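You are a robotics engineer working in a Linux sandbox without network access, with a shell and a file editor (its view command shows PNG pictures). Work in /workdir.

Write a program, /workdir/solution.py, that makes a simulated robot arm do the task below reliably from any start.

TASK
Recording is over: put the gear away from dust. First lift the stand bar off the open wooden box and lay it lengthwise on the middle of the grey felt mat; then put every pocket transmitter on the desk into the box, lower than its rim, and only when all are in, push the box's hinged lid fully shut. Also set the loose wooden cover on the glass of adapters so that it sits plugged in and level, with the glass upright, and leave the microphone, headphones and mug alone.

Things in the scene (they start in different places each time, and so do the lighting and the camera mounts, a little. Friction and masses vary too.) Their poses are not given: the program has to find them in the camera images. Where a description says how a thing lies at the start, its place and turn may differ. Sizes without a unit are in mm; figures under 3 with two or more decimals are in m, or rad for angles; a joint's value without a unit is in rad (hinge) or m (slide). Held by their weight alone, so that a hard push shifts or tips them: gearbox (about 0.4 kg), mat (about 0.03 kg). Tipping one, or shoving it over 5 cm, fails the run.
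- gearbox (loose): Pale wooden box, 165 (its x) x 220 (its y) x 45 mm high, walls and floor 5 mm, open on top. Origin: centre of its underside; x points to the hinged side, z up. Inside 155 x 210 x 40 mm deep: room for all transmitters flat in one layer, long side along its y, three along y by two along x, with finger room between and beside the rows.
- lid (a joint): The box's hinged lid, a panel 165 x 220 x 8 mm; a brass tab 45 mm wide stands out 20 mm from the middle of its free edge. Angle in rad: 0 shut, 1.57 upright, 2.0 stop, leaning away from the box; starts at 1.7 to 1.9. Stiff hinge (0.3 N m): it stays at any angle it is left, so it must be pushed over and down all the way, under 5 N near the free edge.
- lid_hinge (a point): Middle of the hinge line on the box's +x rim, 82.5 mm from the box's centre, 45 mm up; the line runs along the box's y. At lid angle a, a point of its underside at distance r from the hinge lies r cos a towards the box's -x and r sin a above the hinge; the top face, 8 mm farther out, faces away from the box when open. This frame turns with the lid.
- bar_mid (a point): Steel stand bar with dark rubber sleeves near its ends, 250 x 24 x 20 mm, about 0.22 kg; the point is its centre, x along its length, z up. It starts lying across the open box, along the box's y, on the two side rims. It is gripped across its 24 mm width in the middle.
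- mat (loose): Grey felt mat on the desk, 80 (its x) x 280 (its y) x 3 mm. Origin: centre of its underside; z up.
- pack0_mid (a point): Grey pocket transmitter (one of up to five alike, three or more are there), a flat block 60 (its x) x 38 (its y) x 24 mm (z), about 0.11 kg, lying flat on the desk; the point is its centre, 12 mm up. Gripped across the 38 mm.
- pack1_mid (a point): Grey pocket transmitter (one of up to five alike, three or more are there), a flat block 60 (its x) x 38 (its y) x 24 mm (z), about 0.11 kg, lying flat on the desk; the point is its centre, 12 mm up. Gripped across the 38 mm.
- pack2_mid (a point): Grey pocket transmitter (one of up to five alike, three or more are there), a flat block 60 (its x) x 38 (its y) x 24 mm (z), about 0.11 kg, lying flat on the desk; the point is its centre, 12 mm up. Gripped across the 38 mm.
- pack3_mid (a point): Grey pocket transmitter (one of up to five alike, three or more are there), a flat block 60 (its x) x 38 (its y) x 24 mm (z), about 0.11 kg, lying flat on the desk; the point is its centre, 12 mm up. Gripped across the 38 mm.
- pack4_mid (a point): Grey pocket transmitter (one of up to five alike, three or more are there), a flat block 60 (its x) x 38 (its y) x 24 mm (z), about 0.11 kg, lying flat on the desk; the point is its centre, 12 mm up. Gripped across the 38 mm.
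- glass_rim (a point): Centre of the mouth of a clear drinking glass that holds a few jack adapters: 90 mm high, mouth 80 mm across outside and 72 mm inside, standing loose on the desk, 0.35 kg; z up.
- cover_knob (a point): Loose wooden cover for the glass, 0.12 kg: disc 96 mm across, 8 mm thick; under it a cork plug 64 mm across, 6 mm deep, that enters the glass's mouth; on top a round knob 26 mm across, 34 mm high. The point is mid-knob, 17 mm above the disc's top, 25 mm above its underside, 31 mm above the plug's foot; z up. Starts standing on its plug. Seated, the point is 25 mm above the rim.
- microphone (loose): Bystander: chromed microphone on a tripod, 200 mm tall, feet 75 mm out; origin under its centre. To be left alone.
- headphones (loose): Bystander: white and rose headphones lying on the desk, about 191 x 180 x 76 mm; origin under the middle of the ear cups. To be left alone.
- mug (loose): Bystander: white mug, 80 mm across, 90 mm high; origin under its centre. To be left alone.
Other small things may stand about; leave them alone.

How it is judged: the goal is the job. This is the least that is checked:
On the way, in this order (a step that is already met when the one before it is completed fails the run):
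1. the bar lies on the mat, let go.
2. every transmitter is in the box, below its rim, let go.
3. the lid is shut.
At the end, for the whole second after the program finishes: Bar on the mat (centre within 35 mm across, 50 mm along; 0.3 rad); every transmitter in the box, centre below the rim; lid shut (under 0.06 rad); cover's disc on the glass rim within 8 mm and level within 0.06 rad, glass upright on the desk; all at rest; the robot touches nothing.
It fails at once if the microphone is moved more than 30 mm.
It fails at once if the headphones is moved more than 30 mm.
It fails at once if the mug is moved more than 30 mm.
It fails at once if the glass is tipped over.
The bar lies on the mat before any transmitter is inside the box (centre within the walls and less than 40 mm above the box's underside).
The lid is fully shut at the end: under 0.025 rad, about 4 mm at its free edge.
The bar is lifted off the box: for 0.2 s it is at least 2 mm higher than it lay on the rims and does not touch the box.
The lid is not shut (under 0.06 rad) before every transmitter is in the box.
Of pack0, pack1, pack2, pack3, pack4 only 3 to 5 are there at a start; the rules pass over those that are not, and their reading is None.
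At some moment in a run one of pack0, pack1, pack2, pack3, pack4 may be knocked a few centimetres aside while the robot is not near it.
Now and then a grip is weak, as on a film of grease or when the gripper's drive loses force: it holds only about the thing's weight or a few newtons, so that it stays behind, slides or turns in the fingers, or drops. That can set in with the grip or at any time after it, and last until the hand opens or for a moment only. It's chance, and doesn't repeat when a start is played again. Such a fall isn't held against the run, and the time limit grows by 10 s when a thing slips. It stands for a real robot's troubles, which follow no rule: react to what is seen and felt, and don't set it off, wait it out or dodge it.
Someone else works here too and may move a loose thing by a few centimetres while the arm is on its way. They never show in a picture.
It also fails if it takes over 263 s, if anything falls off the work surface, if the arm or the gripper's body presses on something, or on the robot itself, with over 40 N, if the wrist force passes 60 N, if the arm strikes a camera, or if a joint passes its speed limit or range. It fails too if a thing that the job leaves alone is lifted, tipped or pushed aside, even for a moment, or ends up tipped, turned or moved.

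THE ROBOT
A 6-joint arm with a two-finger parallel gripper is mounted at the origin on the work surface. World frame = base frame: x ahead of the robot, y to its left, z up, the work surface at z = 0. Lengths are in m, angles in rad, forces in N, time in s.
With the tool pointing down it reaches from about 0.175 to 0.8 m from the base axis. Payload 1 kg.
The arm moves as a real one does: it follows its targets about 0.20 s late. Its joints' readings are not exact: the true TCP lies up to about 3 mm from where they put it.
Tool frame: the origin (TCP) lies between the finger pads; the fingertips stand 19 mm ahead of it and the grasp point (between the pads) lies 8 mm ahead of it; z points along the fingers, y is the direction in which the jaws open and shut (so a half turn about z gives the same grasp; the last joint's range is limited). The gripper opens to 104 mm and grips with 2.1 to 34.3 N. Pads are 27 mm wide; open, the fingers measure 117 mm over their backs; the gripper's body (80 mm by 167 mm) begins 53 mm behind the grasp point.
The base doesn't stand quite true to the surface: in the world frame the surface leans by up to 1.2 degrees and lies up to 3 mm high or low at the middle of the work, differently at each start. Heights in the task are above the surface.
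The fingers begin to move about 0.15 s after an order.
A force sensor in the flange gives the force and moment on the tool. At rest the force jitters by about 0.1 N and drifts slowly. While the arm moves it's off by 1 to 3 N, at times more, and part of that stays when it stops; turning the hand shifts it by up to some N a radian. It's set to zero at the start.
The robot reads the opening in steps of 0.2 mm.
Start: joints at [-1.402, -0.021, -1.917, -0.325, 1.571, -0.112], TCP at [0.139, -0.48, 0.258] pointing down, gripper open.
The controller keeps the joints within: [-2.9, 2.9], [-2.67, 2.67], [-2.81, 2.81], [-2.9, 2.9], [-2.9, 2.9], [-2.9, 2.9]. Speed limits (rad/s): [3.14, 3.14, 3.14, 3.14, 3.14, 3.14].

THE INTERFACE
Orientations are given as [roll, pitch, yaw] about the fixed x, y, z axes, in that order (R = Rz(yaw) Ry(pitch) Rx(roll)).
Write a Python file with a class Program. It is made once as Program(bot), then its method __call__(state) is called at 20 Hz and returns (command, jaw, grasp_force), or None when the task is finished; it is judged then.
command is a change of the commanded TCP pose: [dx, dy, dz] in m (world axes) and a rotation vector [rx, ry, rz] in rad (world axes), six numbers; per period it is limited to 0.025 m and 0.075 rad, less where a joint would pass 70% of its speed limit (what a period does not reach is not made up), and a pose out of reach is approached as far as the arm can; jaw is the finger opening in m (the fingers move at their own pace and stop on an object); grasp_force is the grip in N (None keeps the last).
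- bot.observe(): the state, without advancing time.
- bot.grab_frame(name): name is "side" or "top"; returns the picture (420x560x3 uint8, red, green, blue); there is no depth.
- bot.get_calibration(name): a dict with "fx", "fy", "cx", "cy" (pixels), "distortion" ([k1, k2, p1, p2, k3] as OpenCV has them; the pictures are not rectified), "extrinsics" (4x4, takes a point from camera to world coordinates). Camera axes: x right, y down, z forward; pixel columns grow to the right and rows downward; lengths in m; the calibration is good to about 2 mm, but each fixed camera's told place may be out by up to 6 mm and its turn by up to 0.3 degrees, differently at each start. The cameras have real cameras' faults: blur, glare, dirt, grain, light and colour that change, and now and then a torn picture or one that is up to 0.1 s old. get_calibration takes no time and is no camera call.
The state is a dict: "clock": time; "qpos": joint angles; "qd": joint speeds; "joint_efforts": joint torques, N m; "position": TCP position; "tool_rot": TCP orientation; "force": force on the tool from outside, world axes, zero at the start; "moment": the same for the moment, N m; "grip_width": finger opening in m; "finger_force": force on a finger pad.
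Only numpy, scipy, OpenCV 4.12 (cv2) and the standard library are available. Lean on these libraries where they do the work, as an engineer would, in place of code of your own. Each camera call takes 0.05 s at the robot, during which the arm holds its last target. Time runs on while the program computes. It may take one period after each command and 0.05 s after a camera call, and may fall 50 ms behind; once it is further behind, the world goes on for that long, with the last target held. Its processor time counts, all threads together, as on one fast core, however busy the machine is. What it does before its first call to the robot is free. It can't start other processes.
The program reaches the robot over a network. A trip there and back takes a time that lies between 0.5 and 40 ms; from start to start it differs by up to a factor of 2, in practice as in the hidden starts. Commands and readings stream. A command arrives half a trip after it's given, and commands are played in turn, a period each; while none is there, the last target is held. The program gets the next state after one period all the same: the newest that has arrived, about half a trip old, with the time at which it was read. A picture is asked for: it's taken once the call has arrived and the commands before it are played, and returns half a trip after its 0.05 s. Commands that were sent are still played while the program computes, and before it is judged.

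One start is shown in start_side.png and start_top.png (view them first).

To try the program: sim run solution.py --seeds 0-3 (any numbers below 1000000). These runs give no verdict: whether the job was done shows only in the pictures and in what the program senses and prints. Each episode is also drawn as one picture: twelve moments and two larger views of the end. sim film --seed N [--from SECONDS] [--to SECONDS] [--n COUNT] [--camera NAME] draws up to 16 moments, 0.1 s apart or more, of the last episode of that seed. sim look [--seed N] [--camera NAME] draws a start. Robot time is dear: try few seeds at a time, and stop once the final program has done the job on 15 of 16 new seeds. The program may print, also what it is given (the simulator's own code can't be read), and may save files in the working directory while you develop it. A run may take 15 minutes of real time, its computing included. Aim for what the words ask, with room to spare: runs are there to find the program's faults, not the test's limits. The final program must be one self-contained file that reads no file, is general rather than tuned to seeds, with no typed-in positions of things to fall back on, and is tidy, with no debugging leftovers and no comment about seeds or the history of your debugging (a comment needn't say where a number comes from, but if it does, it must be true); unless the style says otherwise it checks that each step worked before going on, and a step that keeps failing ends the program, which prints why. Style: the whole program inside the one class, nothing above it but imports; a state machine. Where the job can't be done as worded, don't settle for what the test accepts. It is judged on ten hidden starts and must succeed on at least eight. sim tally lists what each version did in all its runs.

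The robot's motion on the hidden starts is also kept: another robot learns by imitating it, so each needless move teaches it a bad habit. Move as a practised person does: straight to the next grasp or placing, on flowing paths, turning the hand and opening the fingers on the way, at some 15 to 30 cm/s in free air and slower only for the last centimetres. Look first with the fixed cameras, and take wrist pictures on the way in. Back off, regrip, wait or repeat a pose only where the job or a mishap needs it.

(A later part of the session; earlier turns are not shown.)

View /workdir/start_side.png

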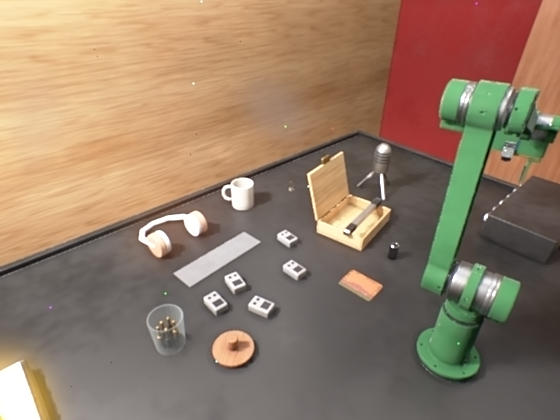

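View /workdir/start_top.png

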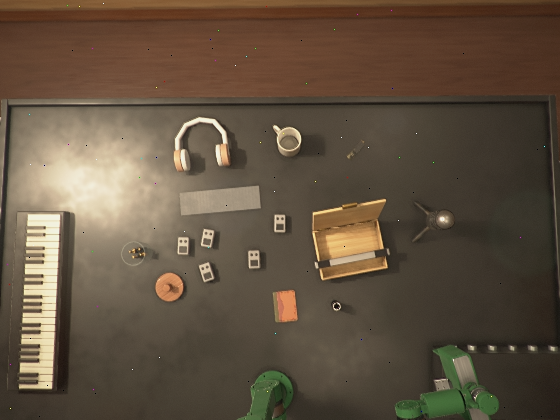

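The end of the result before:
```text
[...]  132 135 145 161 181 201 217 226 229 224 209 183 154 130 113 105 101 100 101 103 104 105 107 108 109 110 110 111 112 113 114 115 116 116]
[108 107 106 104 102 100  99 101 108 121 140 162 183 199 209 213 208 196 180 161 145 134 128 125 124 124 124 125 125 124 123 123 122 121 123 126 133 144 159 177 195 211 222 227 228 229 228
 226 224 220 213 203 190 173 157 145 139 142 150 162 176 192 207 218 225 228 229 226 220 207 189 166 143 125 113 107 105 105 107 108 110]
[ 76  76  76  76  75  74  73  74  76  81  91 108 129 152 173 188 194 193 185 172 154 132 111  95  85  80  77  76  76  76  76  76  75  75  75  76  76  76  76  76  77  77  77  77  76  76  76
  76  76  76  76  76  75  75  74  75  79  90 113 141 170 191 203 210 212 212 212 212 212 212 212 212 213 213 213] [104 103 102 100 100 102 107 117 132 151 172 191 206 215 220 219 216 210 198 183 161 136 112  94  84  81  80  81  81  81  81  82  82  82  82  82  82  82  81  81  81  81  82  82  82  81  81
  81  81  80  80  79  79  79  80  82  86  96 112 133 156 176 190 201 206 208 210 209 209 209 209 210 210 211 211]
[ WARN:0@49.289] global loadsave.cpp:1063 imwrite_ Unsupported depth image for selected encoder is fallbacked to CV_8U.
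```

View /workdir/pics/o7.png

View /workdir/pics/avg.png

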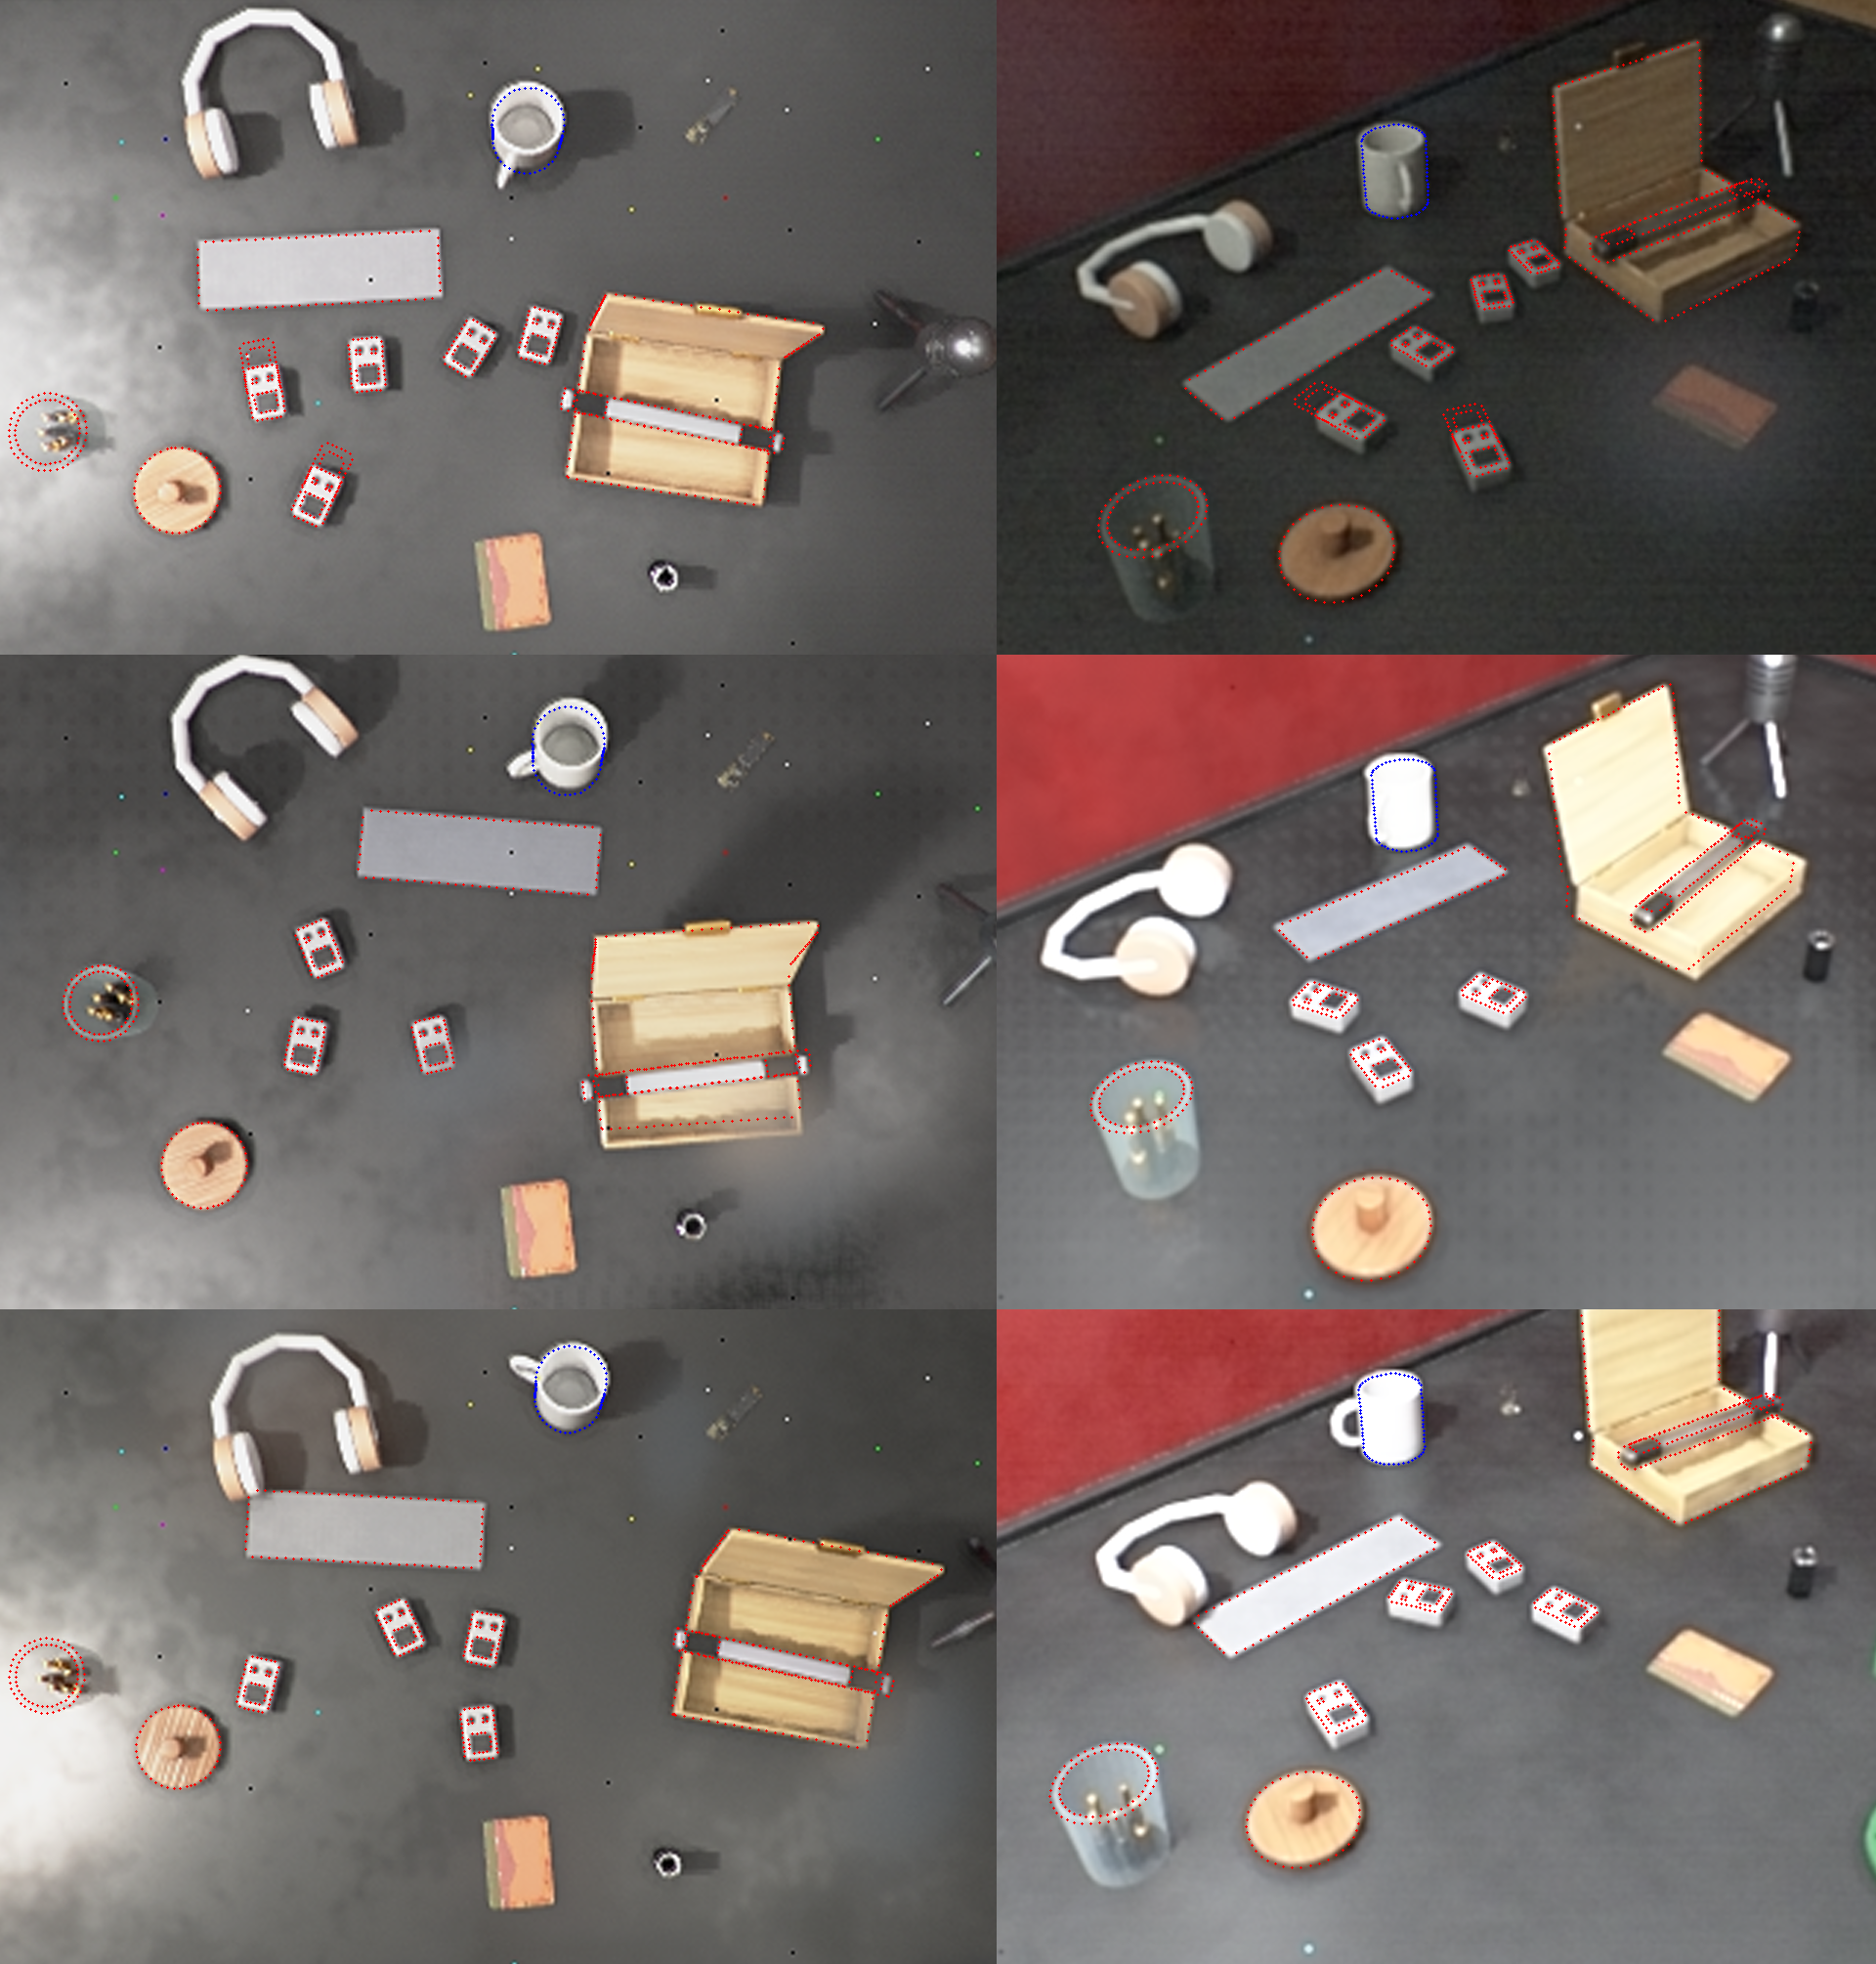

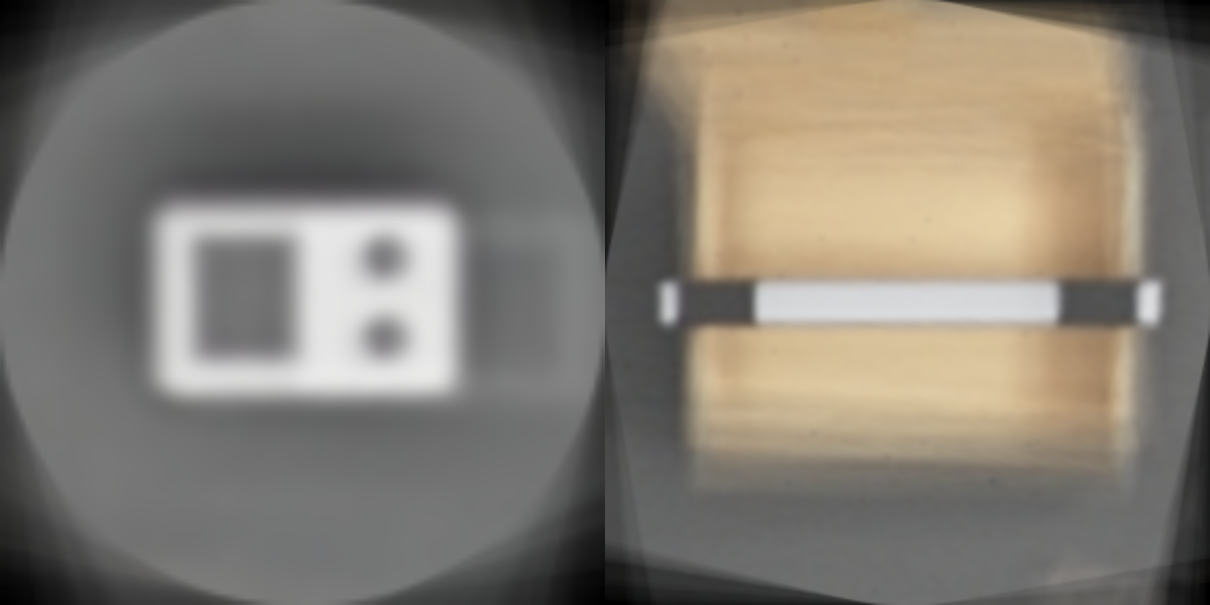

